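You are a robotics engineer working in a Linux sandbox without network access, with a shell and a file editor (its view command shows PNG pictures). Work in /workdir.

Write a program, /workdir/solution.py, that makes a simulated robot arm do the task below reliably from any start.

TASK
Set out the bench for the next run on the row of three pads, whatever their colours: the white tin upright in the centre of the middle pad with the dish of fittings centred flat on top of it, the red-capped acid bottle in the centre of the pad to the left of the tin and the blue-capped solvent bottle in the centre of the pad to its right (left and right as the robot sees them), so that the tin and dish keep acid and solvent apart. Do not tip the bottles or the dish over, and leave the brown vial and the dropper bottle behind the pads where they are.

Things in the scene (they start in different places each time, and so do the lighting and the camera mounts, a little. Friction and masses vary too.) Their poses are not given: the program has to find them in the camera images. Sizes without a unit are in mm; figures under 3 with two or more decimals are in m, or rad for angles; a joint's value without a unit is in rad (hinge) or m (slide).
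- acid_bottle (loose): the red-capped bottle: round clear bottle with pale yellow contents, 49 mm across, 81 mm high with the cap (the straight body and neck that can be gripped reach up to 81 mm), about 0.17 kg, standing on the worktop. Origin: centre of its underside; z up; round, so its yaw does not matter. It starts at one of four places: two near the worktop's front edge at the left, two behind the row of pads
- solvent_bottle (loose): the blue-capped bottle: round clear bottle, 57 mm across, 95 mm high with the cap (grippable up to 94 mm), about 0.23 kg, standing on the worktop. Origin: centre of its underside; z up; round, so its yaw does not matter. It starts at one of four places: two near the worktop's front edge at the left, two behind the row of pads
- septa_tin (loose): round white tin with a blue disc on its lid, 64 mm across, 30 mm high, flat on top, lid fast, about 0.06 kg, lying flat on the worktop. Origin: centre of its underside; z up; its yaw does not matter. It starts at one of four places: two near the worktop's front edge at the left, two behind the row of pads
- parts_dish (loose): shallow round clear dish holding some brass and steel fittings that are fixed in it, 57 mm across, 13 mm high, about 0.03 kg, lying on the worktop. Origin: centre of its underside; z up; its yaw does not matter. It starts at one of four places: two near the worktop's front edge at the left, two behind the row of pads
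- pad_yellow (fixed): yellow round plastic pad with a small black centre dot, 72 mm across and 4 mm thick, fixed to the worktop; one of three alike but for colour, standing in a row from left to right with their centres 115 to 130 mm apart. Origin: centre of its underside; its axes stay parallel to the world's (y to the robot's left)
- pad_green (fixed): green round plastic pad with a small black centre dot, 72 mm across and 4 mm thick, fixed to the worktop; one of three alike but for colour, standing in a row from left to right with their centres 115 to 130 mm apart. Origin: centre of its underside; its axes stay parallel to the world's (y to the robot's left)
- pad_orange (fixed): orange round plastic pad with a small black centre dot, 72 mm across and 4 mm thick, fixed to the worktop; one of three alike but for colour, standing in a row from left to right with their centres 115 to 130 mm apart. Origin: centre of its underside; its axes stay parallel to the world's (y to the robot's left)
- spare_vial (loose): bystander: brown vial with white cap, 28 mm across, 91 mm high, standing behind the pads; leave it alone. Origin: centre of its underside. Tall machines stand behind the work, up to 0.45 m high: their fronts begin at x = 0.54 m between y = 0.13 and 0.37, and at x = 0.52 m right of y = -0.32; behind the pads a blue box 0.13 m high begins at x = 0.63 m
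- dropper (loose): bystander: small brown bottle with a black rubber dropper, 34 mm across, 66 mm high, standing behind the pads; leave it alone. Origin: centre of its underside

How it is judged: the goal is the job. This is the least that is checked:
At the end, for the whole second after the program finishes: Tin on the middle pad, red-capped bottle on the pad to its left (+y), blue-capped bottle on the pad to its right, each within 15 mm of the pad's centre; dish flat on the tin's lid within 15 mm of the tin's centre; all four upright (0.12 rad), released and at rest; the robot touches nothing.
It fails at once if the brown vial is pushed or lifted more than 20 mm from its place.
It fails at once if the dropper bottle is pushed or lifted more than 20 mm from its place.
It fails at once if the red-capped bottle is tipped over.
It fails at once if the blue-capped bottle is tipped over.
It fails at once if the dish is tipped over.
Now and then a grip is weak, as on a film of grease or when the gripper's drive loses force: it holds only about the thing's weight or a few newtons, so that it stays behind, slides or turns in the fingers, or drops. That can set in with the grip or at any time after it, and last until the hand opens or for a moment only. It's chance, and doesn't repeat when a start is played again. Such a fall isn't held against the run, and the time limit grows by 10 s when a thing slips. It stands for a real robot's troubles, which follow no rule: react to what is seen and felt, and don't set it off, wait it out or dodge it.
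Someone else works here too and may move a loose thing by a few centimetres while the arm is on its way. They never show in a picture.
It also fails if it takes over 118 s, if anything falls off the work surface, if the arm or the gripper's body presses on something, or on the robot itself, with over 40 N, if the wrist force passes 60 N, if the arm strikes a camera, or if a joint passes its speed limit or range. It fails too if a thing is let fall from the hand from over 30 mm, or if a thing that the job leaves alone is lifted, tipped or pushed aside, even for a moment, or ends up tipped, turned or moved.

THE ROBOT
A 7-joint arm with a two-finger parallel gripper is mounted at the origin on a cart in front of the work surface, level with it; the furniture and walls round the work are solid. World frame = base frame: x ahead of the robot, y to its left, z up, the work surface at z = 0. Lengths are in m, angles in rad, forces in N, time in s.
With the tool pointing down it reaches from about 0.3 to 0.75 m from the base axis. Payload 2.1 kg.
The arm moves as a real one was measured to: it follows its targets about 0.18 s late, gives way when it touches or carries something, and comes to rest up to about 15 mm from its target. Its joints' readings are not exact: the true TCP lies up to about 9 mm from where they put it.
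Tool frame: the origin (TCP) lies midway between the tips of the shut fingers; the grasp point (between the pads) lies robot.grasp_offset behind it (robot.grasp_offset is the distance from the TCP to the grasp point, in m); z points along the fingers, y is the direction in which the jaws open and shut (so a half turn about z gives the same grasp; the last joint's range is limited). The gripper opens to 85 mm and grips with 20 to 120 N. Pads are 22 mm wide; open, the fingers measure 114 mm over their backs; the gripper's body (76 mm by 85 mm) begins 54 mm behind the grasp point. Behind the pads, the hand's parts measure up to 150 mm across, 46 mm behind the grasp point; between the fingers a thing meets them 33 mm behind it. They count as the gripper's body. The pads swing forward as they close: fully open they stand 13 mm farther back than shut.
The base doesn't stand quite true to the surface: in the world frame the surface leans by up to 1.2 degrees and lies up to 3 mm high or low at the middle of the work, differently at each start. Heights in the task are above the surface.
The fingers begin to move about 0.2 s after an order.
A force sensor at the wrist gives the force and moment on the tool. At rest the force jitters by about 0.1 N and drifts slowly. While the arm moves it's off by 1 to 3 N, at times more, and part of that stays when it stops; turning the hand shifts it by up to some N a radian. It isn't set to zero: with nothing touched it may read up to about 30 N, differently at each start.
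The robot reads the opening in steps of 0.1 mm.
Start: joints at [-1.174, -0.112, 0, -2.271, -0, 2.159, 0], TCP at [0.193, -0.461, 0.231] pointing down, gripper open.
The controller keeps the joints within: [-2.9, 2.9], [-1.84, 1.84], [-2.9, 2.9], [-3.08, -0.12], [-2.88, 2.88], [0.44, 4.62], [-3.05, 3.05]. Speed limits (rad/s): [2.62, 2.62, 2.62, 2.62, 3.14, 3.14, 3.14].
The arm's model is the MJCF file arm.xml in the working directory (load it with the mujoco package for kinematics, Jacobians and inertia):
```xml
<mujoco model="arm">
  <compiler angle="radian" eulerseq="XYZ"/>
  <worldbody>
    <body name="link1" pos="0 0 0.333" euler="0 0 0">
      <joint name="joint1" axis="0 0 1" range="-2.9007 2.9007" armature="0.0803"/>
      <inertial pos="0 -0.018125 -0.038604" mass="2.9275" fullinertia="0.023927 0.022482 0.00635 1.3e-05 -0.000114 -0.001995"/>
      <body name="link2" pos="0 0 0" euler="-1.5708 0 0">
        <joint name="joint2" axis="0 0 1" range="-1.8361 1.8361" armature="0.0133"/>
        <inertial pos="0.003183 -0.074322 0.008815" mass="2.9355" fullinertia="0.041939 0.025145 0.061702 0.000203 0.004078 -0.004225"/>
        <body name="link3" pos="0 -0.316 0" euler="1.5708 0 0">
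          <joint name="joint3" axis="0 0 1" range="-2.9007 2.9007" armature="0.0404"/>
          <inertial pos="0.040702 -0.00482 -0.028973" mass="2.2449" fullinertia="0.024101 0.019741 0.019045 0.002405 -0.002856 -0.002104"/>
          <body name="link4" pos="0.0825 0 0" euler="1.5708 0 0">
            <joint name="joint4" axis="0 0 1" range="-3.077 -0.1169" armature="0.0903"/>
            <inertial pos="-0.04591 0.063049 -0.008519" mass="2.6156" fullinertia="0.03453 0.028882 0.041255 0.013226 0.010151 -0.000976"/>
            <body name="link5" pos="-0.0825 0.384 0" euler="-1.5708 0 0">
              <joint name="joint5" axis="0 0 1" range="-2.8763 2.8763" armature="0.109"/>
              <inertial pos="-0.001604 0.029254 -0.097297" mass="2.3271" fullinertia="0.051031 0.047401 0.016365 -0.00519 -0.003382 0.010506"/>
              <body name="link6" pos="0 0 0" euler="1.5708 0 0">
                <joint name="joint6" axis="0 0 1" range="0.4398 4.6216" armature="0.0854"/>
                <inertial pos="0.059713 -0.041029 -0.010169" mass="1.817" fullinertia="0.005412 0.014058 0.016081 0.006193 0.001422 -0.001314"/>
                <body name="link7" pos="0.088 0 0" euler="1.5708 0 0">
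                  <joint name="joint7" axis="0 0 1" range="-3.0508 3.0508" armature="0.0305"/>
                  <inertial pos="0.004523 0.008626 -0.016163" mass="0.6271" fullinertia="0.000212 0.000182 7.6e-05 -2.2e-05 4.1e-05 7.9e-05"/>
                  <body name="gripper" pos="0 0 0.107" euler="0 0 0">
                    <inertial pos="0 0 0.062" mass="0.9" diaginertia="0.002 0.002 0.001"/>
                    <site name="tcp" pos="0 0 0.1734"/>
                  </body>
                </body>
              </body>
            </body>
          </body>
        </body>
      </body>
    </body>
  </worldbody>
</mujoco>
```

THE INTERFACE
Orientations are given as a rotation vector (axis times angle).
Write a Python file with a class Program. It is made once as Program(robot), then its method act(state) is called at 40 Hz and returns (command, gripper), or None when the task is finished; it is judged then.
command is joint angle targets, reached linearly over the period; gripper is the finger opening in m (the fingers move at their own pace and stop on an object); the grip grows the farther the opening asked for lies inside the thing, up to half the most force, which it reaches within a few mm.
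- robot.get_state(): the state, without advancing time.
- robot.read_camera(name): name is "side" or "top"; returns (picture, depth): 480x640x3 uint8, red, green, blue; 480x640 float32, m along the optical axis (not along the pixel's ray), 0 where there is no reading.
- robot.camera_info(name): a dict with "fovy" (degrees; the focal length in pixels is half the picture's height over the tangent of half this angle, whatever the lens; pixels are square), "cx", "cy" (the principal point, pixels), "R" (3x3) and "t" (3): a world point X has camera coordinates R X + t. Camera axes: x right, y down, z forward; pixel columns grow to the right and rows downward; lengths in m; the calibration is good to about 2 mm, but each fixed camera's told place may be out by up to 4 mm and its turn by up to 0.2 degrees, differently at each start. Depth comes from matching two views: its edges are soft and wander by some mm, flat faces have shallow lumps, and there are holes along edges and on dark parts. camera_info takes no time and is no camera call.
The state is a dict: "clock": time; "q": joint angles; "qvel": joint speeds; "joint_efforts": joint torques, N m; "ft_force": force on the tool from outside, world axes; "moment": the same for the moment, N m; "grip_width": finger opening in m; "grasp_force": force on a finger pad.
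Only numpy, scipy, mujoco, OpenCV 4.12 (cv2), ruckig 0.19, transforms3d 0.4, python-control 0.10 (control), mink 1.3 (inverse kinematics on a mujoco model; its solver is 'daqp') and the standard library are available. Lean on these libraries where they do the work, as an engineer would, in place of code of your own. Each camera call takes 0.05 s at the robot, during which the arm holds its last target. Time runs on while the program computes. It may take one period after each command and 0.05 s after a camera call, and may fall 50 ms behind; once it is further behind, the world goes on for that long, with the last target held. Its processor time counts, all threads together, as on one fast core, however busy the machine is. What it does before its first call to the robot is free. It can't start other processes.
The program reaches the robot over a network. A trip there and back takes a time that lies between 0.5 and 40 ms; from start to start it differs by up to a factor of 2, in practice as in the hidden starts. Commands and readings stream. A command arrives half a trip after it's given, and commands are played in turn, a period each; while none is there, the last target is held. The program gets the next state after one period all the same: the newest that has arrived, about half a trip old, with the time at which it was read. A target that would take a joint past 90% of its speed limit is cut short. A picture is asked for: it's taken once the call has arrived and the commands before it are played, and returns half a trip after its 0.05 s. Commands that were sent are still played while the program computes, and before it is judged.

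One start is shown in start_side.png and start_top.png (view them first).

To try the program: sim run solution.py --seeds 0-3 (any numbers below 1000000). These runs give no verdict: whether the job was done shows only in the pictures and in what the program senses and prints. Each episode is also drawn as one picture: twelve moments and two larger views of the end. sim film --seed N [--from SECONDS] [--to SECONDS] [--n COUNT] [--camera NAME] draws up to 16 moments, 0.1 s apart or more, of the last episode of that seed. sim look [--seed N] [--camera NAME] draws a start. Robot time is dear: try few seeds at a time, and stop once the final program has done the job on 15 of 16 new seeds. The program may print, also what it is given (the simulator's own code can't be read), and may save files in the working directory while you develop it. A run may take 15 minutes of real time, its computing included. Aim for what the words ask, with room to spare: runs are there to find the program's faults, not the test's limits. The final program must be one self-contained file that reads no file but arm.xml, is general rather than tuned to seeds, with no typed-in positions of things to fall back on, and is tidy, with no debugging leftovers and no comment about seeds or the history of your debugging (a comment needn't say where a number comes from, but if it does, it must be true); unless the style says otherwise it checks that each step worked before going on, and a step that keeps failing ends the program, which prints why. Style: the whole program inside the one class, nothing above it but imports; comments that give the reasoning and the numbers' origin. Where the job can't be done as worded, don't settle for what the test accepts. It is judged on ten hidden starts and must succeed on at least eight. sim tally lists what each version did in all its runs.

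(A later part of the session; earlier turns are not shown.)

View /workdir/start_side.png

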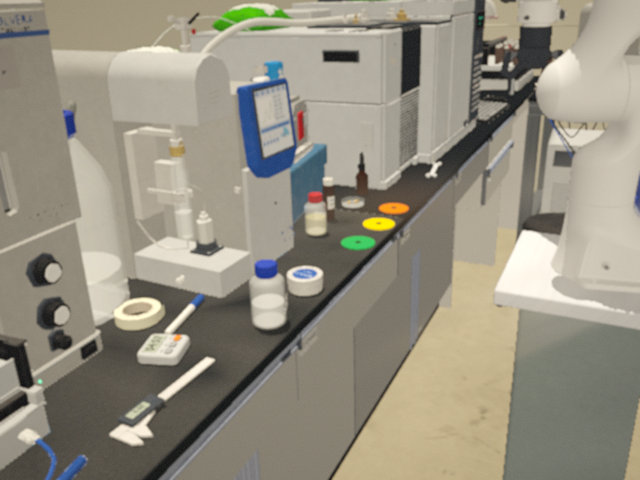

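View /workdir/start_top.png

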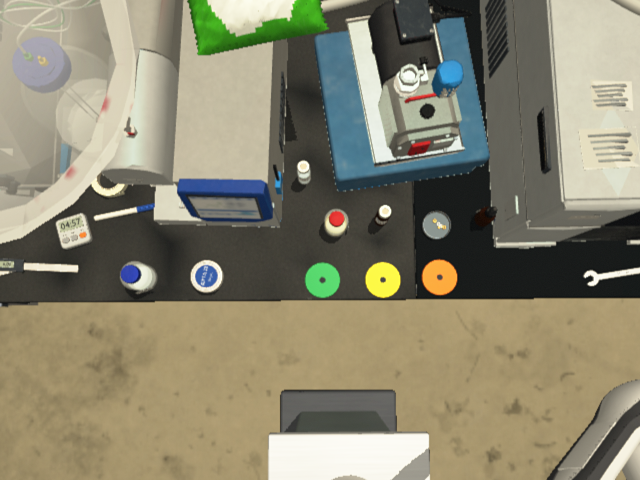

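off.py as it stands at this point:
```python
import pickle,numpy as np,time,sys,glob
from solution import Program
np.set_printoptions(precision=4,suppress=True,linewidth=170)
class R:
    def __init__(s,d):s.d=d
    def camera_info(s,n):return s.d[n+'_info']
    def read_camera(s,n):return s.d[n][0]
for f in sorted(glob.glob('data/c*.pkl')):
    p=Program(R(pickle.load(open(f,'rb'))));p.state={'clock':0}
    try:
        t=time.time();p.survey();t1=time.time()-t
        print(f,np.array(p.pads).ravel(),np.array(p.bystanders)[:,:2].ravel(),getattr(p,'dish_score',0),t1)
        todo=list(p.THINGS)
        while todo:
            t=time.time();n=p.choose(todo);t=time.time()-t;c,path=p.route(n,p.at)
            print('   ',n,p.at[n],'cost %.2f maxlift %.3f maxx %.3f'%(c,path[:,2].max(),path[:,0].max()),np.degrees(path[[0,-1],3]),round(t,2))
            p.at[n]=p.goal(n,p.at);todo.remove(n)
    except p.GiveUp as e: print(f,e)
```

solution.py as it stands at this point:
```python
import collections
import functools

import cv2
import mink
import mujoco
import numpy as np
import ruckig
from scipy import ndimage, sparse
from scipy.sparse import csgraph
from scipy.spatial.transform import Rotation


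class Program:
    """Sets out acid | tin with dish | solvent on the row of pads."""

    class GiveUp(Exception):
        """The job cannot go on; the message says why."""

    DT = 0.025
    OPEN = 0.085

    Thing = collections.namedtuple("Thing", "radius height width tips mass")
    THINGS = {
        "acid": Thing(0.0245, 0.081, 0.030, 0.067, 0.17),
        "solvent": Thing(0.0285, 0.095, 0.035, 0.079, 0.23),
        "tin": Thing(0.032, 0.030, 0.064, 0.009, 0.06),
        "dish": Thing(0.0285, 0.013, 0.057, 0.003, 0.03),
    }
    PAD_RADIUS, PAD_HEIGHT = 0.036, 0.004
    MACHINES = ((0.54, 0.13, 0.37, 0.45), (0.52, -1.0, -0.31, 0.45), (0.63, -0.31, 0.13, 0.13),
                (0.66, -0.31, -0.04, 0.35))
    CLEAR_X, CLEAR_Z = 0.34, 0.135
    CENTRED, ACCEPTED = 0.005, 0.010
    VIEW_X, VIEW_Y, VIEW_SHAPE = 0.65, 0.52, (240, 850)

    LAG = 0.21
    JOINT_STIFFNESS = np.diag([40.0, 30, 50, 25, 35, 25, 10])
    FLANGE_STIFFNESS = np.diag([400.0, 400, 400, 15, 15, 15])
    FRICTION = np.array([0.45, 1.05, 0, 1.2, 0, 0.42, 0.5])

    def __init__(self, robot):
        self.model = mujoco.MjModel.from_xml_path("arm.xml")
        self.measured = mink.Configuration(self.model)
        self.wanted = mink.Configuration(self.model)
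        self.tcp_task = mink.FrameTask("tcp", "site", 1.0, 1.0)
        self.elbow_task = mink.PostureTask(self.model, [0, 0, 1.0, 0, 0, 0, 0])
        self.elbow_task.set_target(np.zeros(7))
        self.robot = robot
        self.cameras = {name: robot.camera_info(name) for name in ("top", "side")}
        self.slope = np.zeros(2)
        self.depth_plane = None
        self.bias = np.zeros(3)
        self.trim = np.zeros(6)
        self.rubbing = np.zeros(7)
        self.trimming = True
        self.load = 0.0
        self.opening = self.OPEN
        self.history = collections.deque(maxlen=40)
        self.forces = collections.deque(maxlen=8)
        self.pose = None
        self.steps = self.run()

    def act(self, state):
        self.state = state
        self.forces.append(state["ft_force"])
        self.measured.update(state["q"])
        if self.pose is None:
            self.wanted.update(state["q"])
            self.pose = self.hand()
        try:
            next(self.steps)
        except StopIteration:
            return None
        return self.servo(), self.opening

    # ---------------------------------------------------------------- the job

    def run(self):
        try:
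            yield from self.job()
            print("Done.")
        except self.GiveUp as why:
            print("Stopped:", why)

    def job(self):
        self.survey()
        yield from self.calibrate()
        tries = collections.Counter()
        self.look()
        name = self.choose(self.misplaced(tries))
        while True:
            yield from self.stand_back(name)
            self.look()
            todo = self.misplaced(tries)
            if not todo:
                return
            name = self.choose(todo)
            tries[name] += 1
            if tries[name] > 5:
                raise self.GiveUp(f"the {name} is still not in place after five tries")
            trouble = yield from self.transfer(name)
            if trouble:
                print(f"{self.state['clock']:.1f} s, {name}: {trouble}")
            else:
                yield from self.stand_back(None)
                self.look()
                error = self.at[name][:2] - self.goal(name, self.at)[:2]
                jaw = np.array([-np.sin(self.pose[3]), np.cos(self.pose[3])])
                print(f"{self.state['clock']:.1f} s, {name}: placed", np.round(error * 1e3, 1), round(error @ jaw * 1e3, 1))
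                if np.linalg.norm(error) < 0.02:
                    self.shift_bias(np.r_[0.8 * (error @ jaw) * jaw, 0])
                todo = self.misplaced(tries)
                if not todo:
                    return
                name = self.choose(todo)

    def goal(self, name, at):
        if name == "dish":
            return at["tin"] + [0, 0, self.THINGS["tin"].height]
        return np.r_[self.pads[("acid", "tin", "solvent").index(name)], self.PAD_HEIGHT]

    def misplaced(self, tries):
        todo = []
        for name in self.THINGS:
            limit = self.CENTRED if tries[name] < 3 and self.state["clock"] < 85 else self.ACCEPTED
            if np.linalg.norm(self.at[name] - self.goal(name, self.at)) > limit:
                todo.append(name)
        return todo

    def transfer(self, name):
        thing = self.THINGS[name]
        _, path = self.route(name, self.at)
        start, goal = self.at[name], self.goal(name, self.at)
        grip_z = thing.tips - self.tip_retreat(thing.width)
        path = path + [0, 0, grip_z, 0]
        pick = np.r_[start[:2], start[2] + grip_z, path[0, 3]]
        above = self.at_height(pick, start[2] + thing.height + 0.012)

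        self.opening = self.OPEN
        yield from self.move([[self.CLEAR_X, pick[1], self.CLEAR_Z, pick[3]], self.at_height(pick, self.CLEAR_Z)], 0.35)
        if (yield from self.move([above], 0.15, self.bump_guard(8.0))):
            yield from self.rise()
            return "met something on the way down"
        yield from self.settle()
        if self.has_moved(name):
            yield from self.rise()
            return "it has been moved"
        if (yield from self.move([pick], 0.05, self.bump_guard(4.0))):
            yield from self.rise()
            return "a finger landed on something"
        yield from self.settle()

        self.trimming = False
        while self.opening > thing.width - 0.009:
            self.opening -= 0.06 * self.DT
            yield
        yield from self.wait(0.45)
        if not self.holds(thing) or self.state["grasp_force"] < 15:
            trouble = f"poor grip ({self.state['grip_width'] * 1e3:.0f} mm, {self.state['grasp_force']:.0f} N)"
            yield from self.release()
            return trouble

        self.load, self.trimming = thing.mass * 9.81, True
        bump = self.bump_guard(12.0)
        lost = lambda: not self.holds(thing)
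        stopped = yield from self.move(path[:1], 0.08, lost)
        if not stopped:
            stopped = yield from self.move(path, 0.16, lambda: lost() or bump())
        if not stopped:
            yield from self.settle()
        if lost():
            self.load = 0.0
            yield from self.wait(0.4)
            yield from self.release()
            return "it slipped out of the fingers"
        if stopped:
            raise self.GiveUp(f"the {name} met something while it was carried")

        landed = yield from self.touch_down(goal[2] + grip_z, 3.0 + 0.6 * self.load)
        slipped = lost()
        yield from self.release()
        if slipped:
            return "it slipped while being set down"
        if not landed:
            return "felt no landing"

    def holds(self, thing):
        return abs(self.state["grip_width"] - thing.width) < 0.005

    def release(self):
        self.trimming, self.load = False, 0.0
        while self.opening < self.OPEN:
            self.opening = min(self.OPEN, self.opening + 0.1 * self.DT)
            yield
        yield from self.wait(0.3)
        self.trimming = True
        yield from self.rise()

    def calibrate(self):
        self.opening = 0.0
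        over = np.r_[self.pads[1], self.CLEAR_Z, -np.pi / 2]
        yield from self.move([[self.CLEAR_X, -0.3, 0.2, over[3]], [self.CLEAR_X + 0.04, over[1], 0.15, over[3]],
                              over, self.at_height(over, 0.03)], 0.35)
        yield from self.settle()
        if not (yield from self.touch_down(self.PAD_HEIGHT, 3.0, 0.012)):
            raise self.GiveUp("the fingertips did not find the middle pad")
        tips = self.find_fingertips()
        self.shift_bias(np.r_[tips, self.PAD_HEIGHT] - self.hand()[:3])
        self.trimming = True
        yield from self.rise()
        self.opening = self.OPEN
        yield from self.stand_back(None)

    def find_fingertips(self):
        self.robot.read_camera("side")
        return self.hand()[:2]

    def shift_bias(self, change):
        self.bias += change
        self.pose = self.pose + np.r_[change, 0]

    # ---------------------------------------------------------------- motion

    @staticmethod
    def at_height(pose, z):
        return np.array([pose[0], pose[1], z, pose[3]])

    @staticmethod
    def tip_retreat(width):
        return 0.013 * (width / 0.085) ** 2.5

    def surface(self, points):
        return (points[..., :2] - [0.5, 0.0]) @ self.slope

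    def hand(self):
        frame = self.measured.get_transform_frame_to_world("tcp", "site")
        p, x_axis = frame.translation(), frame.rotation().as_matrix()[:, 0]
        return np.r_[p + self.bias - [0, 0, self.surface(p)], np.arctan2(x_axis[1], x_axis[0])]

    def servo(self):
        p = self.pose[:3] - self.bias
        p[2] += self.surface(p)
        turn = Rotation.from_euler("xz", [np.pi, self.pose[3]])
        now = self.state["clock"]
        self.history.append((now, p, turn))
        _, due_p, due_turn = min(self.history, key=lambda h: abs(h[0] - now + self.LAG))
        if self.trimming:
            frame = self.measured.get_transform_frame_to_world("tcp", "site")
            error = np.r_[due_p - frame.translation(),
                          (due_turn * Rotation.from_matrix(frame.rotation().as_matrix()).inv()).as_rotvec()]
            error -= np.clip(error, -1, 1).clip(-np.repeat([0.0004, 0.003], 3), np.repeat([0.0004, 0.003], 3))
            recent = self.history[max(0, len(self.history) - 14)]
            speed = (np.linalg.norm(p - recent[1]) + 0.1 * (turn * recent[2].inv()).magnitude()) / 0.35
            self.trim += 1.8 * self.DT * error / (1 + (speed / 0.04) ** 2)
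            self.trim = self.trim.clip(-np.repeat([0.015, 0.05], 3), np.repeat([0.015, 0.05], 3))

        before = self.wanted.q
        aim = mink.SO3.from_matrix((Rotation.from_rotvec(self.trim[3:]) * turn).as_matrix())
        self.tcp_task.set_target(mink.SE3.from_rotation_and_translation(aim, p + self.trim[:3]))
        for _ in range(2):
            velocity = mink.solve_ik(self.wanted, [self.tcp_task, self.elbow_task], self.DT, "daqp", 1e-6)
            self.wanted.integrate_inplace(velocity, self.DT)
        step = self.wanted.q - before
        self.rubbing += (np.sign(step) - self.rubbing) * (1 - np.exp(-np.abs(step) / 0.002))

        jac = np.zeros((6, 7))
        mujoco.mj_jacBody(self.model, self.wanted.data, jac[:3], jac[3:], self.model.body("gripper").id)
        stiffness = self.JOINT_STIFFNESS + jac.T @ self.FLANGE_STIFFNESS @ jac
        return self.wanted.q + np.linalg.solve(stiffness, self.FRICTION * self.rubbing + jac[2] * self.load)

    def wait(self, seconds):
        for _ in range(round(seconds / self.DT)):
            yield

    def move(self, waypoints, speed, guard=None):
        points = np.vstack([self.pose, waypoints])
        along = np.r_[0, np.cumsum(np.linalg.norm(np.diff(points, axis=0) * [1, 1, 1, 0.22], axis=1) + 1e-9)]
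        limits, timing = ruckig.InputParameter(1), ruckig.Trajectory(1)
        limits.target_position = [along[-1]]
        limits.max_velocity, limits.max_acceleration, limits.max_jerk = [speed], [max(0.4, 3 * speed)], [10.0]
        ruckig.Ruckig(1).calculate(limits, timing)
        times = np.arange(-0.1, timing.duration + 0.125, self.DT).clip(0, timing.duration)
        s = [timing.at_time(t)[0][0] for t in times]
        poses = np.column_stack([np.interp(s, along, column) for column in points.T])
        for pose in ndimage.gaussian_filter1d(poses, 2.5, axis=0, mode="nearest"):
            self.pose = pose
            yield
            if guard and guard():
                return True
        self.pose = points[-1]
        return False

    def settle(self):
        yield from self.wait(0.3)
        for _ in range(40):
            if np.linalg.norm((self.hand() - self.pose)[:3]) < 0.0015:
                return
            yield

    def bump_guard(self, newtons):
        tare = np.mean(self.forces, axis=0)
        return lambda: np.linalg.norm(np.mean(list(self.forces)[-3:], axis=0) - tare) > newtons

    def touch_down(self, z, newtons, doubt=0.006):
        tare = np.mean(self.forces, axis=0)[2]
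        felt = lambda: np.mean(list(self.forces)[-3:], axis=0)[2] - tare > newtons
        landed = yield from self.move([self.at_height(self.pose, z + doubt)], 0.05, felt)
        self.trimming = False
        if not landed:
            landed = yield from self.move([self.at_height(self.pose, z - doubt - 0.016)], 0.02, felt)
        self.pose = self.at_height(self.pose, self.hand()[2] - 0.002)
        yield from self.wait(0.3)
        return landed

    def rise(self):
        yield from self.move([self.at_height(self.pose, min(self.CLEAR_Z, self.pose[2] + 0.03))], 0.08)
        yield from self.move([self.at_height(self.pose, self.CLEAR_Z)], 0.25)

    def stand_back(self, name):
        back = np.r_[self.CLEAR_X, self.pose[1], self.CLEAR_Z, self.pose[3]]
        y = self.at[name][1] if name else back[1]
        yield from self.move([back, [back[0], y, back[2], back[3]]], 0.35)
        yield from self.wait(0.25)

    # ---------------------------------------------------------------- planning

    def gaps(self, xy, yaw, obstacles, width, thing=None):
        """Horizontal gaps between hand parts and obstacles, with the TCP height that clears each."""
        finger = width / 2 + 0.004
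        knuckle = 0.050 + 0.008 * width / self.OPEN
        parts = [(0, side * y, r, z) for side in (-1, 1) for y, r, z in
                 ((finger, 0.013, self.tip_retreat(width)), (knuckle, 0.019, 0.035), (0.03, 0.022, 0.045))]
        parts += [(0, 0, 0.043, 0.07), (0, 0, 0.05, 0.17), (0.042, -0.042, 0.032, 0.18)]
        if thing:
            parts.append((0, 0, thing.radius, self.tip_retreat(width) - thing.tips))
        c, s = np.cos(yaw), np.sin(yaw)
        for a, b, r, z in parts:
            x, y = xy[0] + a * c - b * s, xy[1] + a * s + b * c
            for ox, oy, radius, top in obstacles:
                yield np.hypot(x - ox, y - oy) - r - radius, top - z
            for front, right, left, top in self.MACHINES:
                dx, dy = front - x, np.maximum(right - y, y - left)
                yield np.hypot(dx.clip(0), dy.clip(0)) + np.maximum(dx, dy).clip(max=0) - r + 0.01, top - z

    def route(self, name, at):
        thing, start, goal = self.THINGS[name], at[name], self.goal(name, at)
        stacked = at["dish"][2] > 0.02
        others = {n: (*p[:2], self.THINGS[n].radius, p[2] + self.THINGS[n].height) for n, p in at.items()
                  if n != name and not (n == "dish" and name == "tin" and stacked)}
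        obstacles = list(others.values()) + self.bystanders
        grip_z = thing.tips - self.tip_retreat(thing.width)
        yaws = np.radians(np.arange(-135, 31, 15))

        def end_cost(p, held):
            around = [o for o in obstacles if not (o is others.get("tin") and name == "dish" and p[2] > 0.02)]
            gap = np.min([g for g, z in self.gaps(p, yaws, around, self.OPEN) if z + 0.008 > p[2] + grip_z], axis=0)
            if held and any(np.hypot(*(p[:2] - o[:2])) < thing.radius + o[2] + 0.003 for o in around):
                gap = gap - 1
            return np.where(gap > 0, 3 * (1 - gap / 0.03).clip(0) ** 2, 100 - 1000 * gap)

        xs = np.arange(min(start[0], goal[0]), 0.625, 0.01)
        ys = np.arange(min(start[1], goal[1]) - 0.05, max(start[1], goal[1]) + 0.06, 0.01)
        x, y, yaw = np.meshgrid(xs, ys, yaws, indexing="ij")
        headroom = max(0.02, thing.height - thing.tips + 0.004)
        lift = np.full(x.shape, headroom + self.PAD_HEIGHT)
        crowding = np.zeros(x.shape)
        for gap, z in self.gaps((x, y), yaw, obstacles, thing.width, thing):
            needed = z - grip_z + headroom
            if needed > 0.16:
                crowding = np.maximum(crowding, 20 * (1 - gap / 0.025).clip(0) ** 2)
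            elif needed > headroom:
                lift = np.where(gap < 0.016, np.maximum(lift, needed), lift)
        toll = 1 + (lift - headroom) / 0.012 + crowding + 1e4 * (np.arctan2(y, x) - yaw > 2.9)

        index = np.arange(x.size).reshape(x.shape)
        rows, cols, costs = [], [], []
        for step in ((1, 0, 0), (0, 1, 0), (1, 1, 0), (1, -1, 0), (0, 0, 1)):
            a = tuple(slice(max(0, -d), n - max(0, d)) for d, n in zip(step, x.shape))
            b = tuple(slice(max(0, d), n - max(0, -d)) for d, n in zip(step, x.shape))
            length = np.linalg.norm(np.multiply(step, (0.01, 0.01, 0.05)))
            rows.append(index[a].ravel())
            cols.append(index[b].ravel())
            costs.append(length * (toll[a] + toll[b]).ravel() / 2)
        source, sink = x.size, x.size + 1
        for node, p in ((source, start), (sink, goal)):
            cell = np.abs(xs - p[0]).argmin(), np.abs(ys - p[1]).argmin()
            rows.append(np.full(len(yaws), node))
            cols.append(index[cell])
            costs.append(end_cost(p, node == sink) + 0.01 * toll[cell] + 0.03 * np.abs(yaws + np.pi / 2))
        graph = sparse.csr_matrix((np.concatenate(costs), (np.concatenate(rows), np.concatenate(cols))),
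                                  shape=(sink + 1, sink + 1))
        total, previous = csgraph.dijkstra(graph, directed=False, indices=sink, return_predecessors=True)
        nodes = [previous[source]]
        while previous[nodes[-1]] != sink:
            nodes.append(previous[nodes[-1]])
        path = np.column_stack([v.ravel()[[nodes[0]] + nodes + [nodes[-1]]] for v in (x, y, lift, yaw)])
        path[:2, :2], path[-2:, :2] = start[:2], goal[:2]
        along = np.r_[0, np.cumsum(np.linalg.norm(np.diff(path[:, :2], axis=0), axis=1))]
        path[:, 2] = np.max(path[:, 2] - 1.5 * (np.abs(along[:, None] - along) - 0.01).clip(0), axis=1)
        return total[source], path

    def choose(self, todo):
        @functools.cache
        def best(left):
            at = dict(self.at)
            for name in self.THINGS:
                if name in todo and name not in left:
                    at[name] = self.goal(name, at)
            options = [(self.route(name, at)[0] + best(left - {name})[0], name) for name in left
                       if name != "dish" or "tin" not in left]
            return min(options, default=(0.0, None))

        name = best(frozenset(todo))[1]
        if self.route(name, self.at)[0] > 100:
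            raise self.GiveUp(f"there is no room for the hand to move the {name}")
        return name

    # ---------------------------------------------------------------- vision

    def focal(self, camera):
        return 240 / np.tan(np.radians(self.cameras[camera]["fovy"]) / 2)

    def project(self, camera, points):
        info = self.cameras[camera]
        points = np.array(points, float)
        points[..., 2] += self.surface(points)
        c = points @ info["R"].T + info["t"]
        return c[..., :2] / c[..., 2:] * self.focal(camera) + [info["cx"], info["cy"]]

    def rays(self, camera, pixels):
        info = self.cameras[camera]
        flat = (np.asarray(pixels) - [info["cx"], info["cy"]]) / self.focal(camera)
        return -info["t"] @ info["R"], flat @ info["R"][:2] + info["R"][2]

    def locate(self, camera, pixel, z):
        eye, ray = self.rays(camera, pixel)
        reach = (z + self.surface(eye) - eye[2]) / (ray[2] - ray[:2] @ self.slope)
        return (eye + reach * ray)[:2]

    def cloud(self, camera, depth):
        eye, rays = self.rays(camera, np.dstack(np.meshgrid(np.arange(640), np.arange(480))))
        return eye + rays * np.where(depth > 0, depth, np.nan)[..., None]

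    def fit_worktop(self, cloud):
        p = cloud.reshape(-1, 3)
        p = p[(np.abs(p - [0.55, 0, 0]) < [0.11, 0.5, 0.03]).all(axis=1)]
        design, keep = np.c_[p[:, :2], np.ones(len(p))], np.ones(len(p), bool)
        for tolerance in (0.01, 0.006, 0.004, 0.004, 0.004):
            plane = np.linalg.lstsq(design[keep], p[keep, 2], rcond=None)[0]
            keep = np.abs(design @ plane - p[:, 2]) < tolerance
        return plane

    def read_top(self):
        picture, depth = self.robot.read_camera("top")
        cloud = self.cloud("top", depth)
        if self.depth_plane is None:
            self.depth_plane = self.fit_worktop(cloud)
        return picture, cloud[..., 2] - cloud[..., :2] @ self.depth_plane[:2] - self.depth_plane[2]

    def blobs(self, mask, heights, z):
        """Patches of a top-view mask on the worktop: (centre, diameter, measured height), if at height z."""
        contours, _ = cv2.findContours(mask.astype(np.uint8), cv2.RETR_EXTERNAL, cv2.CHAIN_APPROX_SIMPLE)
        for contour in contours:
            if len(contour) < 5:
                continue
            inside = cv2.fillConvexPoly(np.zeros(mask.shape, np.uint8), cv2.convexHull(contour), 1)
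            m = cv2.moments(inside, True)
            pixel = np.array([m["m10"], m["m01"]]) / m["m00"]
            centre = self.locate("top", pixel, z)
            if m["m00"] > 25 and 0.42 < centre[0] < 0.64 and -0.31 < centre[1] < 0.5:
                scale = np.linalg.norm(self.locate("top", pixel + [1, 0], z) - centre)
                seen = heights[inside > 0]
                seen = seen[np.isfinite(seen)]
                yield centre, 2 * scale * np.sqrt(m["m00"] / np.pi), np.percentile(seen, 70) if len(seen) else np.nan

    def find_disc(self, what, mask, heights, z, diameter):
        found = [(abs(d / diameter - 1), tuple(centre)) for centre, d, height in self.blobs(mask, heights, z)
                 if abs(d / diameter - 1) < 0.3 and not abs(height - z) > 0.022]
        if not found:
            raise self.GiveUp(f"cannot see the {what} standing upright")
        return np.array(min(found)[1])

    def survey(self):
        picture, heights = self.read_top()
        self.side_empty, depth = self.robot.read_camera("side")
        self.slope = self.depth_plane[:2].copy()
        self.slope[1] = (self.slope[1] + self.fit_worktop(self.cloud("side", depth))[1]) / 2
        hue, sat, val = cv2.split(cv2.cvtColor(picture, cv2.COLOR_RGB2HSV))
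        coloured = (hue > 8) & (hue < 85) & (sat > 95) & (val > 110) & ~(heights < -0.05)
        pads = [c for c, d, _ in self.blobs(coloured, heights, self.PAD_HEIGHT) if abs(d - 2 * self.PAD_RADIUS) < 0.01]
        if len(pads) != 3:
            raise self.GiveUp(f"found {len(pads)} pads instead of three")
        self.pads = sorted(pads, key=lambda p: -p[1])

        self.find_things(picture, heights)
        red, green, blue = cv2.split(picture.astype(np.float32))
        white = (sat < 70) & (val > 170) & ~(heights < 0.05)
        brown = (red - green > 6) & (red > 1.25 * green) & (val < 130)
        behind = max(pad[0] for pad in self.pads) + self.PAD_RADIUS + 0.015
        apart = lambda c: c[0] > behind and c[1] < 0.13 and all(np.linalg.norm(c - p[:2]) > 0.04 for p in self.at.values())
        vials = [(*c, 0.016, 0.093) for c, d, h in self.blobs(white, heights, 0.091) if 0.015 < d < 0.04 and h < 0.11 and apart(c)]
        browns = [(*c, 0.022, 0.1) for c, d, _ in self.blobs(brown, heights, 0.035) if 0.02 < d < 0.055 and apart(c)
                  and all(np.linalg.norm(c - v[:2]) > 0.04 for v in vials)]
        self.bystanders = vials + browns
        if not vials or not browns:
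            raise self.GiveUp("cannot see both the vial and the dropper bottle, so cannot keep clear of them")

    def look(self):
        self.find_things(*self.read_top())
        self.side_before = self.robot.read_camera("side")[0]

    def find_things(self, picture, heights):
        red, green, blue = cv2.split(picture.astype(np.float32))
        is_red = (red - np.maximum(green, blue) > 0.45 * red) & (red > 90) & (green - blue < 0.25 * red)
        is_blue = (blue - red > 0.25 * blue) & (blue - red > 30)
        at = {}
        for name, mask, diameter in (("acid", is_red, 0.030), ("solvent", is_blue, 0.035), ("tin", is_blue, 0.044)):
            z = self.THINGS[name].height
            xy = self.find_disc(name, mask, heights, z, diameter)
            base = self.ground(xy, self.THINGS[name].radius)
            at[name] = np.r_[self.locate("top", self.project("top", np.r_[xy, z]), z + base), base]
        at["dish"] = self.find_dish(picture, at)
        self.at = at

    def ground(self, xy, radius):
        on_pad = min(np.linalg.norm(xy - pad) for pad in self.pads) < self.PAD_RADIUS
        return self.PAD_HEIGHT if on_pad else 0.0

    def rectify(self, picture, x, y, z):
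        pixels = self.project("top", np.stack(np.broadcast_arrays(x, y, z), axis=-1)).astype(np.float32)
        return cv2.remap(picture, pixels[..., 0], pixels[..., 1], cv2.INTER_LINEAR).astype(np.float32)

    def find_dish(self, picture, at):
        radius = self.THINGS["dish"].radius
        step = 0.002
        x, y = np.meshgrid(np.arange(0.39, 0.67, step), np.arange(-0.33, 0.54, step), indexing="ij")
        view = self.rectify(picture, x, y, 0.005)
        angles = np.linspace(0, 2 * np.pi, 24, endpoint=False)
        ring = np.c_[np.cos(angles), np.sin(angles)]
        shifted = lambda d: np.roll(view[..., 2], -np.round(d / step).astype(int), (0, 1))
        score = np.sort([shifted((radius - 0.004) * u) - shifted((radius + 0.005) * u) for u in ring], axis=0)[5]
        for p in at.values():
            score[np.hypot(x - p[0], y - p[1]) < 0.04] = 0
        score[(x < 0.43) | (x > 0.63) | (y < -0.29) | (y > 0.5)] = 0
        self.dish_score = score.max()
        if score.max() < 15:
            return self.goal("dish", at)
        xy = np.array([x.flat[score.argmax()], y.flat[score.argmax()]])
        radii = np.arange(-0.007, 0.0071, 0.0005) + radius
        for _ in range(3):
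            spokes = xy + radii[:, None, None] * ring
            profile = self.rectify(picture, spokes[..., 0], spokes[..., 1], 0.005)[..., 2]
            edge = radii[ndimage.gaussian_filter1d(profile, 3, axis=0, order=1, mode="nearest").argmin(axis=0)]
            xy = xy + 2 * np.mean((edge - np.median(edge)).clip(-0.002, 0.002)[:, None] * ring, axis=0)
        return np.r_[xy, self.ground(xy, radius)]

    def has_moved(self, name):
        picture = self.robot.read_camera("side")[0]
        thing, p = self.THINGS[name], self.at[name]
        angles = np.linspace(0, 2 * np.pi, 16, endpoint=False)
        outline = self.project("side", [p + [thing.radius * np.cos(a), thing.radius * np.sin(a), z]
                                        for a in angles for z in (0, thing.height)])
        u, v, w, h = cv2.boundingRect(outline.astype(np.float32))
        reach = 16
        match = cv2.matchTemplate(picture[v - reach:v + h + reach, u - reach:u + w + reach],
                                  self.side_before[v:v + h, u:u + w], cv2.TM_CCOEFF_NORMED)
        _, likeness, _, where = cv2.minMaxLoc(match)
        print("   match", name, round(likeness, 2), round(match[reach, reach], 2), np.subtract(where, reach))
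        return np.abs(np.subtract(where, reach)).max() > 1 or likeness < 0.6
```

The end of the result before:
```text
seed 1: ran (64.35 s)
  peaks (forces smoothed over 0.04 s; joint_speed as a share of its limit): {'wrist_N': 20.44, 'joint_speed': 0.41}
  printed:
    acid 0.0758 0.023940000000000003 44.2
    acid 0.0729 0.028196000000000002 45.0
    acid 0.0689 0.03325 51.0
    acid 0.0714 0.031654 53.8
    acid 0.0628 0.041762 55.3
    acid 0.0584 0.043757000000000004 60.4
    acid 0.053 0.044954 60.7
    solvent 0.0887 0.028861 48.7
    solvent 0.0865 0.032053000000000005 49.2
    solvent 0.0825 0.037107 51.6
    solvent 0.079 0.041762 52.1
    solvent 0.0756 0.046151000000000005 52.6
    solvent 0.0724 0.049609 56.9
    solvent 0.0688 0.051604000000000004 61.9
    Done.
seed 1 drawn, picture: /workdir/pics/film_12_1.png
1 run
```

```bash
cd /workdir; python3 - <<'E'
import re
s=open('solution.py').read()
def sub(name,new):
    global s
    m=re.search(r'    def %s\(.*?(?=\n    def |\n    @|\n    # -----|\Z)'%name,s,re.S); s=s[:m.start()]+new.strip('\n')+'\n'+s[m.end():]
s=s.replace('''Thing = collections.namedtuple("Thing", "radius height width tips mass")''','''Thing = collections.namedtuple("Thing", "radius height tips slide mass")''')
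s=s.replace("0.081, 0.030, 0.067, 0.17","0.081, 0.042, 0.016, 0.17").replace("0.095, 0.035, 0.079, 0.23","0.095, 0.055, 0.016, 0.23").replace("0.030, 0.064, 0.009, 0.06","0.030, 0.009, 0.021, 0.06").replace("0.013, 0.057, 0.003, 0.03","0.013, 0.0035, 0.010, 0.03")
s=s.replace("thing.width","2 * thing.radius").replace("max(0.02, thing.height - thing.tips + 0.004)","max(0.02, thing.slide + 0.004)")
s=s.replace("self.trimming = True\n        self.load = 0.0","self.trimming = np.ones(6)\n        self.load = 0.0\n        self.fittings = None")
sub('job','''
    def job(self):
        self.survey()
        yield from self.calibrate()
        tries = collections.Counter()
        placed = None
        while True:
            yield from self.stand_back()
            self.look()
            if placed:
                self.learn_from(placed)
            todo = self.misplaced(tries)
            if not todo:
                return
            name = self.choose(todo)
            tries[name] += 1
            if tries[name] > 5:
                raise self.GiveUp(f"the {name} is still not in place after five tries")
            trouble = yield from self.transfer(name)
            placed = None if trouble else name
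            if trouble:
                print(f"{self.state['clock']:.1f} s, {name}: {trouble}")

    def learn_from(self, name):
        error = (self.at[name] - self.goal(name, self.at))[:2]
        jaw = np.array([-np.sin(self.pose[3]), np.cos(self.pose[3])])
        print(f"{self.state['clock']:.1f} s, {name}: placed", np.round(error * 1e3, 1), round(error @ jaw * 1e3, 1), np.degrees(self.pose[3]).round())
        if np.linalg.norm(error) < 0.02:
            self.shift_bias(np.r_[0.7 * (error @ jaw) * jaw, 0])
''')
sub('transfer','''
    def transfer(self, name):
        thing = self.THINGS[name]
        _, path = self.route(name, self.at)
        start, goal = self.at[name], self.goal(name, self.at)
        grip_z = thing.tips - self.tip_retreat(2 * thing.radius)
        path = path + [0, 0, grip_z, 0]
        pick = np.r_[start[:2], start[2] + grip_z, path[0, 3]]
        trouble = yield from self.reach(name, pick)
        if trouble:
            yield from self.rise()
            return trouble
        trouble = (yield from self.grip(thing)) or (yield from self.carry(name, path, goal[2] + grip_z))
        yield from self.release()
        return trouble

    def reach(self, name, pick):
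        top = self.at[name][2] + self.THINGS[name].height
        self.opening = self.OPEN
        yield from self.move([[0.41, pick[1], self.CLEAR_Z, pick[3]], self.at_height(pick, self.CLEAR_Z)], 0.35)
        if (yield from self.move([self.at_height(pick, top + 0.012)], 0.15, self.bump_guard(8.0))):
            return "met something on the way down"
        yield from self.settle(0.003)
        if self.has_moved(name):
            return "it has been moved"
        if (yield from self.move([pick], 0.06, self.bump_guard(4.0))):
            return "a finger landed on something"
        yield from self.settle(0.002)

    def grip(self, thing):
        self.trimming[:] = 0
        while self.opening > 2 * thing.radius - 0.011:
            self.opening -= 0.06 * self.DT
            yield
        yield from self.wait(0.35)
        width, force = self.state["grip_width"], self.state["grasp_force"]
        print("   grip", round(width * 1e3, 1), round(force), np.round((self.hand() - self.pose) * 1e3, 1))
        if not -0.007 < width - 2 * thing.radius < 0.003 or force < 20:
            return f"poor grip ({width * 1e3:.0f} mm, {force:.0f} N)"

    def carry(self, name, path, landing_z):
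        thing = self.THINGS[name]
        width = self.state["grip_width"]
        lost = lambda: self.state["grip_width"] < width - 0.003
        bump = self.bump_guard(12.0)
        turn = path[-1, 3] - path[0, 3]
        across = np.array([np.cos(path[0, 3]), np.sin(path[0, 3])])
        off_centre = (self.hand()[:2] - path[0, :2]) @ across
        path[:, :2] += off_centre * np.c_[np.cos(path[:, 3]), np.sin(path[:, 3])]

        self.load, self.trimming[:] = thing.mass * 9.81, 1
        stopped = yield from self.move([self.at_height(path[0], self.pose[2] + thing.slide + 0.008)], 0.08, lost)
        if not stopped:
            stopped = yield from self.move(path, 0.15, lambda: lost() or bump())
        if not stopped:
            yield from self.settle(0.002)
        if lost():
            return "it slipped out of the fingers"
        if stopped:
            raise self.GiveUp(f"the {name} met something while it was carried")
        if name == "dish" and self.fittings is not None:
            self.fittings = Rotation.from_euler("z", turn).as_matrix()[:2, :2] @ self.fittings
        landed = yield from self.touch_down(landing_z, 3.0 + 0.5 * self.load)
        print("   land", landed, np.round((self.hand() - self.at_height(path[-1], landing_z)) * 1e3, 1))
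        if lost():
            return "it slipped while being set down"
        if not landed:
            return "felt no landing"
''')
s=re.sub(r'    def holds.*?\n\n','',s,1,re.S)
sub('release','''
    def release(self):
        self.trimming[:], self.load = 0, 0.0
        while self.opening < self.OPEN:
            self.opening = min(self.OPEN, self.opening + 0.1 * self.DT)
            yield
        yield from self.wait(0.2)
        yield from self.rise()
''')
sub('calibrate','''
    def calibrate(self):
        self.opening = 0.0
        eye, _ = self.rays("side", [0, 0])
        facing = eye[:2] - self.pads[1]
        facing /= np.linalg.norm(facing)
        over = np.r_[self.pads[1], self.CLEAR_Z, np.arctan2(-facing[1], -facing[0])]
        yield from self.move([[0.40, over[1] - 0.05, 0.16, over[3]], over], 0.4)
        yield from self.move([self.at_height(over, 0.028)], 0.2)
        yield from self.settle(0.003)
        if not (yield from self.touch_down(self.PAD_HEIGHT, 3.0, 0.011)):
            raise self.GiveUp("the fingertips did not find the middle pad")
        self.shift_bias(np.r_[self.find_fingertips(facing), self.PAD_HEIGHT] - self.hand()[:3])
        print("   bias", np.round(self.bias * 1e3, 1))
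        yield from self.rise()
        self.opening = self.OPEN
''')
sub('find_fingertips','''
    def find_fingertips(self, facing):
        picture = self.robot.read_camera("side")[0]

        def spot(image, point, span):
            """Where the patch that stands out at `point` really lies, at that point's height."""
            pixel, zoom = self.project("side", point), 4
            patch = cv2.getRectSubPix(image.astype(np.float32), span, tuple(pixel))
            patch = cv2.resize(patch, None, fx=zoom, fy=zoom, interpolation=cv2.INTER_CUBIC)
            low, high = np.percentile(patch, [30, 96])
            mask = cv2.morphologyEx((patch > (low + high) / 2).astype(np.uint8), cv2.MORPH_CLOSE, np.ones((9, 9)))
            _, _, stats, centres = cv2.connectedComponentsWithStats(mask)
            if len(centres) < 2:
                return np.full(2, np.nan)
            offsets = (centres[1:] - (np.array(patch.shape[::-1]) - 1) / 2) / zoom
            best = np.argmax(stats[1:, cv2.CC_STAT_AREA] / (8 + np.linalg.norm(offsets, axis=1)))
            return self.locate("side", pixel + offsets[best], point[2]) - point[:2]

        hand = self.hand()[:2]
        fingers = spot(picture.min(axis=2), np.r_[hand + 0.011 * facing, self.PAD_HEIGHT + self.robot.grasp_offset], (25, 31))
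        pad = spot(np.ptp(self.side_empty, axis=2), np.r_[self.pads[1], self.PAD_HEIGHT / 2], (47, 23))
        print("   fingers", np.round(fingers * 1e3, 1), "pad", np.round(pad * 1e3, 1), "along", round((fingers - pad) @ facing * 1e3, 1))
        if not np.linalg.norm(fingers - pad) < 0.02:
            return hand
        return hand + fingers - pad
''')
s=s.replace("        if self.trimming:\n","        if self.trimming.any():\n").replace("self.trim += 1.8 * self.DT * error /","self.trim += 2.0 * self.DT * self.trimming * error /").replace("(speed / 0.04)","(speed / 0.03)")
s=s.replace("""            if guard and guard():
                return True
""","""            if guard and guard():
                for self.pose in np.linspace(self.pose, self.hand(), 5)[1:]:
                    yield
                return True
""")
sub('settle','''
    def settle(self, tolerance):
        yield from self.wait(0.2)
        for _ in range(30):
            if np.linalg.norm((self.hand() - self.pose)[:3]) < tolerance:
                return
            yield
''')
sub('touch_down','''
    def touch_down(self, z, newtons, doubt=0.005):
        tare = np.mean(self.forces, axis=0)[2]
        felt = lambda: np.mean(list(self.forces)[-3:], axis=0)[2] - tare > newtons
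        self.trimming[2] = 0
        landed = yield from self.move([self.at_height(self.pose, z + doubt)], 0.05, felt)
        if not landed:
            landed = yield from self.move([self.at_height(self.pose, z - doubt - 0.016)], 0.018, felt)
        self.trimming[:] = 0
        self.pose = self.at_height(self.pose, self.hand()[2] - 0.002)
        yield from self.wait(0.15)
        return landed
''')
sub('rise','''
    def rise(self):
        self.trimming[:] = 1
        yield from self.move([self.at_height(self.pose, self.CLEAR_Z)], 0.15)
''')
sub('stand_back','''
    def stand_back(self):
        yield from self.move([np.r_[self.CLEAR_X, self.pose[1:]]], 0.35)
        yield from self.wait(0.15)
''')
sub('find_things','''
    def find_things(self, picture, heights):
        red, green, blue = cv2.split(picture.astype(np.float32))
        is_red = (red - np.maximum(green, blue) > 0.45 * red) & (red > 90) & (green - blue < 0.25 * red)
        is_blue = (blue - red > 0.25 * blue) & (blue - red > 30)
        at = {}
        for name, mask, diameter in (("acid", is_red, 0.030), ("solvent", is_blue, 0.035)):
            z = self.THINGS[name].height
            at[name] = self.stand(self.find_disc(name, mask, heights, z, diameter), z)
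        tin = self.find_rim(blue, heights, self.THINGS["tin"].radius, 0.028, (0.018, 0.05), at)
        if tin is None:
            raise self.GiveUp("cannot see the tin lying flat")
        at["tin"] = self.stand(tin, 0.028)
        dish = self.find_rim(blue, heights, self.THINGS["dish"].radius, 0.005, (-0.02, 0.03), at)
        if dish is not None:
            at["dish"] = self.stand(dish, 0.005)
            brass = self.find_brass(red - blue, at["dish"])
            if brass is not None and at["dish"][2] == 0:
                self.fittings = brass - at["dish"][:2]
        else:
            lid = self.goal("dish", at)
            brass = self.find_brass(red - blue, lid)
            if brass is None or self.fittings is None:
                raise self.GiveUp("cannot see the dish")
            at["dish"] = np.r_[brass - self.fittings, lid[2]]
        self.at = at
''')
sub('ground','''
    def stand(self, xy, z):
        on_pad = min(np.linalg.norm(xy - pad) for pad in self.pads) < self.PAD_RADIUS
        base = self.PAD_HEIGHT if on_pad else 0.0
        return np.r_[self.locate("top", self.project("top", np.r_[xy, z]), z + base), base]
''')
sub('find_dish','''
    def find_rim(self, image, heights, radius, z, height_range, known):
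        step = 0.002
        x, y = np.meshgrid(np.arange(0.39, 0.67, step), np.arange(-0.33, 0.54, step), indexing="ij")
        view = self.rectify(image, x, y, z)
        level = cv2.blur(self.rectify(np.nan_to_num(heights), x, y, z), (11, 11))
        angles = np.linspace(0, 2 * np.pi, 24, endpoint=False)
        ring = np.c_[np.cos(angles), np.sin(angles)]
        shifted = lambda d: np.roll(view, -np.round(d / step).astype(int), (0, 1))
        score = np.sort([shifted((radius - 0.004) * u) - shifted((radius + 0.005) * u) for u in ring], axis=0)[5]
        for p in known.values():
            score[np.hypot(x - p[0], y - p[1]) < 0.035] = 0
        score[(x < 0.43) | (x > 0.63) | (y < -0.29) | (y > 0.5) | (level < height_range[0]) | (level > height_range[1])] = 0
        self.scores = getattr(self, "scores", []) + [int(score.max())]
        if score.max() < 20:
            return None
        xy = np.array([x.flat[score.argmax()], y.flat[score.argmax()]])
        radii = np.arange(-0.007, 0.0071, 0.0005) + radius
        for _ in range(4):
            spokes = xy + radii[:, None, None] * ring
            profile = self.rectify(image, spokes[..., 0], spokes[..., 1], z)
            edge = radii[ndimage.gaussian_filter1d(profile, 3, axis=0, order=1, mode="nearest").argmin(axis=0)]
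            xy = xy + 2 * np.mean((edge - np.median(edge)).clip(-0.001, 0.001)[:, None] * ring, axis=0)
        return xy

    def find_brass(self, warmth, base):
        x, y = np.meshgrid(*[np.arange(-0.027, 0.0271, 0.001)] * 2)
        view = self.rectify(warmth, base[0] + x, base[1] + y, base[2] + 0.005)
        inside = np.hypot(x, y) < 0.027
        excess = (view - np.percentile(view[inside], 75)) * inside
        if excess.max() < 30:
            return None
        brass = excess > 0.45 * excess.max()
        return base[:2] + [x[brass].mean(), y[brass].mean()]
''')
open('solution.py','w').write(s)
E
cat > off2.py <<'E'
import pickle,numpy as np,sys,cv2
from solution import Program
np.set_printoptions(precision=1,suppress=True,linewidth=190)
class R:
    grasp_offset=.0187
    def __init__(s,d):s.d=d
    def camera_info(s,n):return s.d['cams'][n]
    def read_camera(s,n):
        a=s.cur[n];return a['im'],a['dep']
for f in sys.argv[1:]:
    d=pickle.load(open(f,'rb'));r=R(d);p=Program(r);P=d['pics'];r.cur={'top':P[0],'side':P[1]};p.survey();print(f,np.array(p.pads).ravel()*1e3)
    for a in P[2:]:
        r.cur[a['cam']]=a
        if a['cam']=='top':
            p.scores=[]
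            try:p.find_things(*p.read_top());print(round(a['t'],1),*[v*1e3 for v in p.at.values()],p.fittings*1e3,p.scores)
            except p.GiveUp as e:print(e,p.scores)
        if a['who']=='find_fingertips':
            p.hand=lambda:a['hand'];e=p.rays('side',[0,0])[0][:2]-p.pads[1];print('tips',(p.find_fingertips(e/np.linalg.norm(e))-a['hand'][:2])*1e3)
E
python3 off2.py runs/*; sed -i "s/getattr(p,'dish_score',0)/p.fittings,p.scores/" off.py; python3 off.py
```

```text
runs/a7995.pkl [ 466.6  105.1  460.2  -14.6  464.7 -138. ]
   fingers [ 1.2 -4.4] pad [  2.9 -10.1] along 5.9
tips [-1.7  5.6]
9.0 [ 562.  -163.7    0. ] [465. 409.   0.] [470.1 295.1   0. ] [555.2  25.    0. ] [-1.3 -6.4] [167, 87]
11.5 [ 562.  -163.7    0. ] [465.  409.1   0. ] [470.1 295.2   0. ] [555.2  25.1   0. ] [-1.2 -6.3] [166, 87]
21.4 [ 562.  -163.7    0. ] [463.6 408.9   0. ] [470.1 295.2   0. ] [555.2  25.    0. ] [-1.3 -6.4] [166, 87]
30.8 [ 562.  -163.7    0. ] [462.6 409.    0. ] [470.1 295.2   0. ] [555.2  25.    0. ] [-1.2 -6.3] [167, 87]
40.2 [ 562.  -163.7    0. ] [461.1 409.1   0. ] [470.1 295.2   0. ] [555.2  25.    0. ] [-1.3 -6.4] [167, 87]
56.7 [ 562.  -163.7    0. ] [ 463.8 -134.4    4. ] [470.1 295.2   0. ] [555.2  25.    0. ] [-1.3 -6.3] [169, 89]
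59.0 [ 562.  -163.7    0. ] [ 463.8 -134.4    4. ] [470.1 295.2   0. ] [555.2  25.1   0. ] [-1.3 -6.4] [167, 86]
75.2 [ 562.  -163.7    0. ] [ 463.8 -134.4    4. ] [462.7 -10.9   4. ] [555.2  25.    0. ] [-1.2 -6.4] [166, 88]
76.3 [ 562.  -163.7    0. ] [ 463.8 -134.4    4. ] [462.7 -10.9   4. ] [555.2  25.1   0. ] [-1.3 -6.4] [166, 88]
91.0 [ 562.  -163.7    0. ] [ 463.8 -134.4    4. ] [461.6  -9.7   4. ] [455.   -3.8  34. ] [-1.3 -6.4] [144, 1]
runs/bb18a.pkl [ 460.5   46.9  467.3  -80.4  468.3 -200. ]
   fingers [-4.5 17.4] pad [-8.  13.9] along 2.0
tips [3.5 3.5]
8.7 [476.5 280.5   0. ] [ 570.  -177.3    0. ] [475.6 399.3   0. ] [563.   23.5   0. ] [-4.4  3. ] [175, 93]
11.3 [476.5 280.5   0. ] [ 570.  -177.4    0. ] [475.7 399.4   0. ] [563.1  23.4   0. ] [-4.4  3.1] [175, 93]
28.4 [476.5 280.5   0. ] [ 570.  -177.4    0. ] [469.4 -78.4   4. ] [563.1  23.4   0. ] [-4.4  3. ] [171, 92]
30.5 [476.5 280.5   0. ] [ 570.  -177.4    0. ] [469.4 -78.3   4. ] [563.   23.4   0. ] [-4.3  3.1] [172, 94]
40.2 [476.5 281.5   0. ] [ 570.  -177.4    0. ] [469.4 -78.3   4. ] [563.1  23.5   0. ] [-4.4  2.9] [172, 93]
49.8 [476.4 282.4   0. ] [ 570.  -177.4    0. ] [469.4 -78.3   4. ] [563.   23.4   0. ] [-4.3  2.9] [172, 94]
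59.4 [476.3 283.4   0. ] [ 570.  -177.4    0. ] [469.4 -78.3   4. ] [563.   23.5   0. ] [-4.3  2.8] [172, 94]
74.4 [476.3 283.4   0. ] [ 570.  -177.4    0. ] [469.4 -78.3   4. ] [470.5 -75.6  34. ] [-4.3  2.8] [152, 1]
data/c0.pkl [ 0.4666  0.1051  0.4602 -0.0146  0.4647 -0.138 ] [ 0.5782 -0.0663  0.5747 -0.2707] [-0.0013 -0.0064] [168, 89] 0.21888947486877441
    solvent [0.465  0.4093 0.    ] cost 1.13 maxlift 0.050 maxx 0.465 [-45. -45.] 0.5
    tin [0.4702 0.2952 0.    ] cost 0.51 maxlift 0.029 maxx 0.470 [-30. -30.] 0.14
    dish [0.5552 0.025  0.    ] cost 0.89 maxlift 0.054 maxx 0.555 [-135. -135.] 0.07
    acid [ 0.562  -0.1636  0.    ] cost 1.53 maxlift 0.151 maxx 0.562 [30. 15.] 0.04
data/c1.pkl [ 0.4695  0.081   0.4691 -0.0445  0.4717 -0.1687] [ 0.582  -0.0824  0.5603 -0.2816] [-0.0043  0.0043] [203, 98] 0.1667954921722412
    tin [ 0.5577 -0.1763  0.    ] cost 0.49 maxlift 0.029 maxx 0.558 [-135. -135.] 0.26
    dish [0.5671 0.0197 0.    ] cost 0.83 maxlift 0.054 maxx 0.567 [-15. -15.] 0.16
    solvent [0.4665 0.3946 0.    ] cost 2.13 maxlift 0.101 maxx 0.546 [-45. -45.] 0.08
    acid [0.4691 0.2869 0.    ] cost 0.37 maxlift 0.024 maxx 0.470 [-30. -30.] 0.02
data/c2.pkl [ 0.4567  0.047   0.462  -0.0766  0.4574 -0.2059] [ 0.5809 -0.0825  0.5822 -0.2762] [-0.0053  0.002 ] [185, 100] 0.21970915794372559
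    solvent [0.5624 0.0213 0.    ] cost 0.45 maxlift 0.024 maxx 0.562 [-30. -30.] 0.47
    tin [0.4658 0.2895 0.    ] cost 0.58 maxlift 0.029 maxx 0.466 [-30. -30.] 0.19
    dish [0.4733 0.4142 0.    ] cost 0.95 maxlift 0.054 maxx 0.473 [-45. -45.] 0.14
    acid [ 0.5718 -0.1831  0.    ] cost 1.45 maxlift 0.067 maxx 0.572 [-30.   0.] 0.04
data/c3.pkl [ 0.4605  0.0469  0.4673 -0.0804  0.4683 -0.2   ] [ 0.5928 -0.0762  0.5646 -0.2797] [-0.0045  0.0028] [174, 93] 0.22000575065612793
    tin [0.4756 0.3993 0.    ] cost 1.72 maxlift 0.106 maxx 0.476 [-45. -45.] 0.37
    acid [0.4765 0.2805 0.    ] cost 0.56 maxlift 0.024 maxx 0.476 [-30. -30.] 0.18
    dish [0.563  0.0235 0.    ] cost 0.53 maxlift 0.054 maxx 0.563 [-30. -30.] 0.06
    solvent [ 0.57   -0.1774  0.    ] cost 0.87 maxlift 0.024 maxx 0.570 [-30. -30.] 0.02
data/c4.pkl [ 0.4628  0.0836  0.4657 -0.032   0.4642 -0.1606] [ 0.5914 -0.0845  0.5711 -0.281 ] [ 0.0047 -0.0053] [180, 86] 0.21816086769104004
    tin [0.4739 0.41   0.    ] cost 1.74 maxlift 0.106 maxx 0.474 [-45. -30.] 0.32
    dish [0.5635 0.0163 0.    ] cost 0.52 maxlift 0.054 maxx 0.563 [-15. -15.] 0.15
    acid [0.4699 0.2831 0.    ] cost 0.36 maxlift 0.024 maxx 0.473 [-30. -30.] 0.07
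    solvent [ 0.5685 -0.1882  0.    ] cost 1.33 maxlift 0.035 maxx 0.568 [-30. -30.] 0.02
data/c5.pkl [ 0.4626  0.0544  0.4645 -0.0756  0.4674 -0.2012] [ 0.5824 -0.08    0.5733 -0.2791] [-0.005  -0.0014] [191, 67] 0.2423708438873291
    solvent [0.4758 0.4111 0.    ] cost 1.81 maxlift 0.101 maxx 0.476 [-45. -45.] 0.47
    acid [0.4629 0.2976 0.    ] cost 0.41 maxlift 0.024 maxx 0.463 [-30. -30.] 0.1
    tin [ 0.5607 -0.1803  0.    ] cost 0.65 maxlift 0.029 maxx 0.561 [-135. -135.] 0.05
    dish [0.5701 0.0222 0.    ] cost 0.75 maxlift 0.054 maxx 0.570 [-30. -30.] 0.03
data/c6.pkl [ 0.4591  0.0663  0.4644 -0.0577  0.4682 -0.1848] [ 0.5795 -0.0798  0.5811 -0.2765] [-0.0054  0.0012] [179, 81] 0.26116323471069336
    solvent [0.4742 0.4048 0.    ] cost 0.98 maxlift 0.033 maxx 0.474 [-45. -45.] 0.49
    tin [0.554 0.028 0.   ] cost 0.26 maxlift 0.029 maxx 0.554 [-30. -30.] 0.15
    dish [0.4708 0.2898 0.    ] cost 0.80 maxlift 0.054 maxx 0.474 [-30. -30.] 0.11
    acid [ 0.5627 -0.1846  0.    ] cost 1.24 maxlift 0.071 maxx 0.563 [-30. -30.] 0.04
data/c7.pkl [ 0.4669  0.0352  0.4651 -0.0881  0.4639 -0.2144] [ 0.5922 -0.0731  0.5591 -0.2758] [-0.0019 -0.0041] [177, 81] 0.13804221153259277
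    solvent [0.5719 0.0267 0.    ] cost 0.74 maxlift 0.024 maxx 0.572 [-15. -15.] 0.27
    tin [0.4684 0.291  0.    ] cost 0.60 maxlift 0.029 maxx 0.468 [-30. -30.] 0.11
    dish [0.4609 0.4023 0.    ] cost 0.94 maxlift 0.054 maxx 0.465 [-45. -45.] 0.08
    acid [ 0.5713 -0.1828  0.    ] cost 2.23 maxlift 0.076 maxx 0.571 [-135. -135.] 0.02
<stdin>:109: DeprecationWarning: 'count' is passed as positional argument
```

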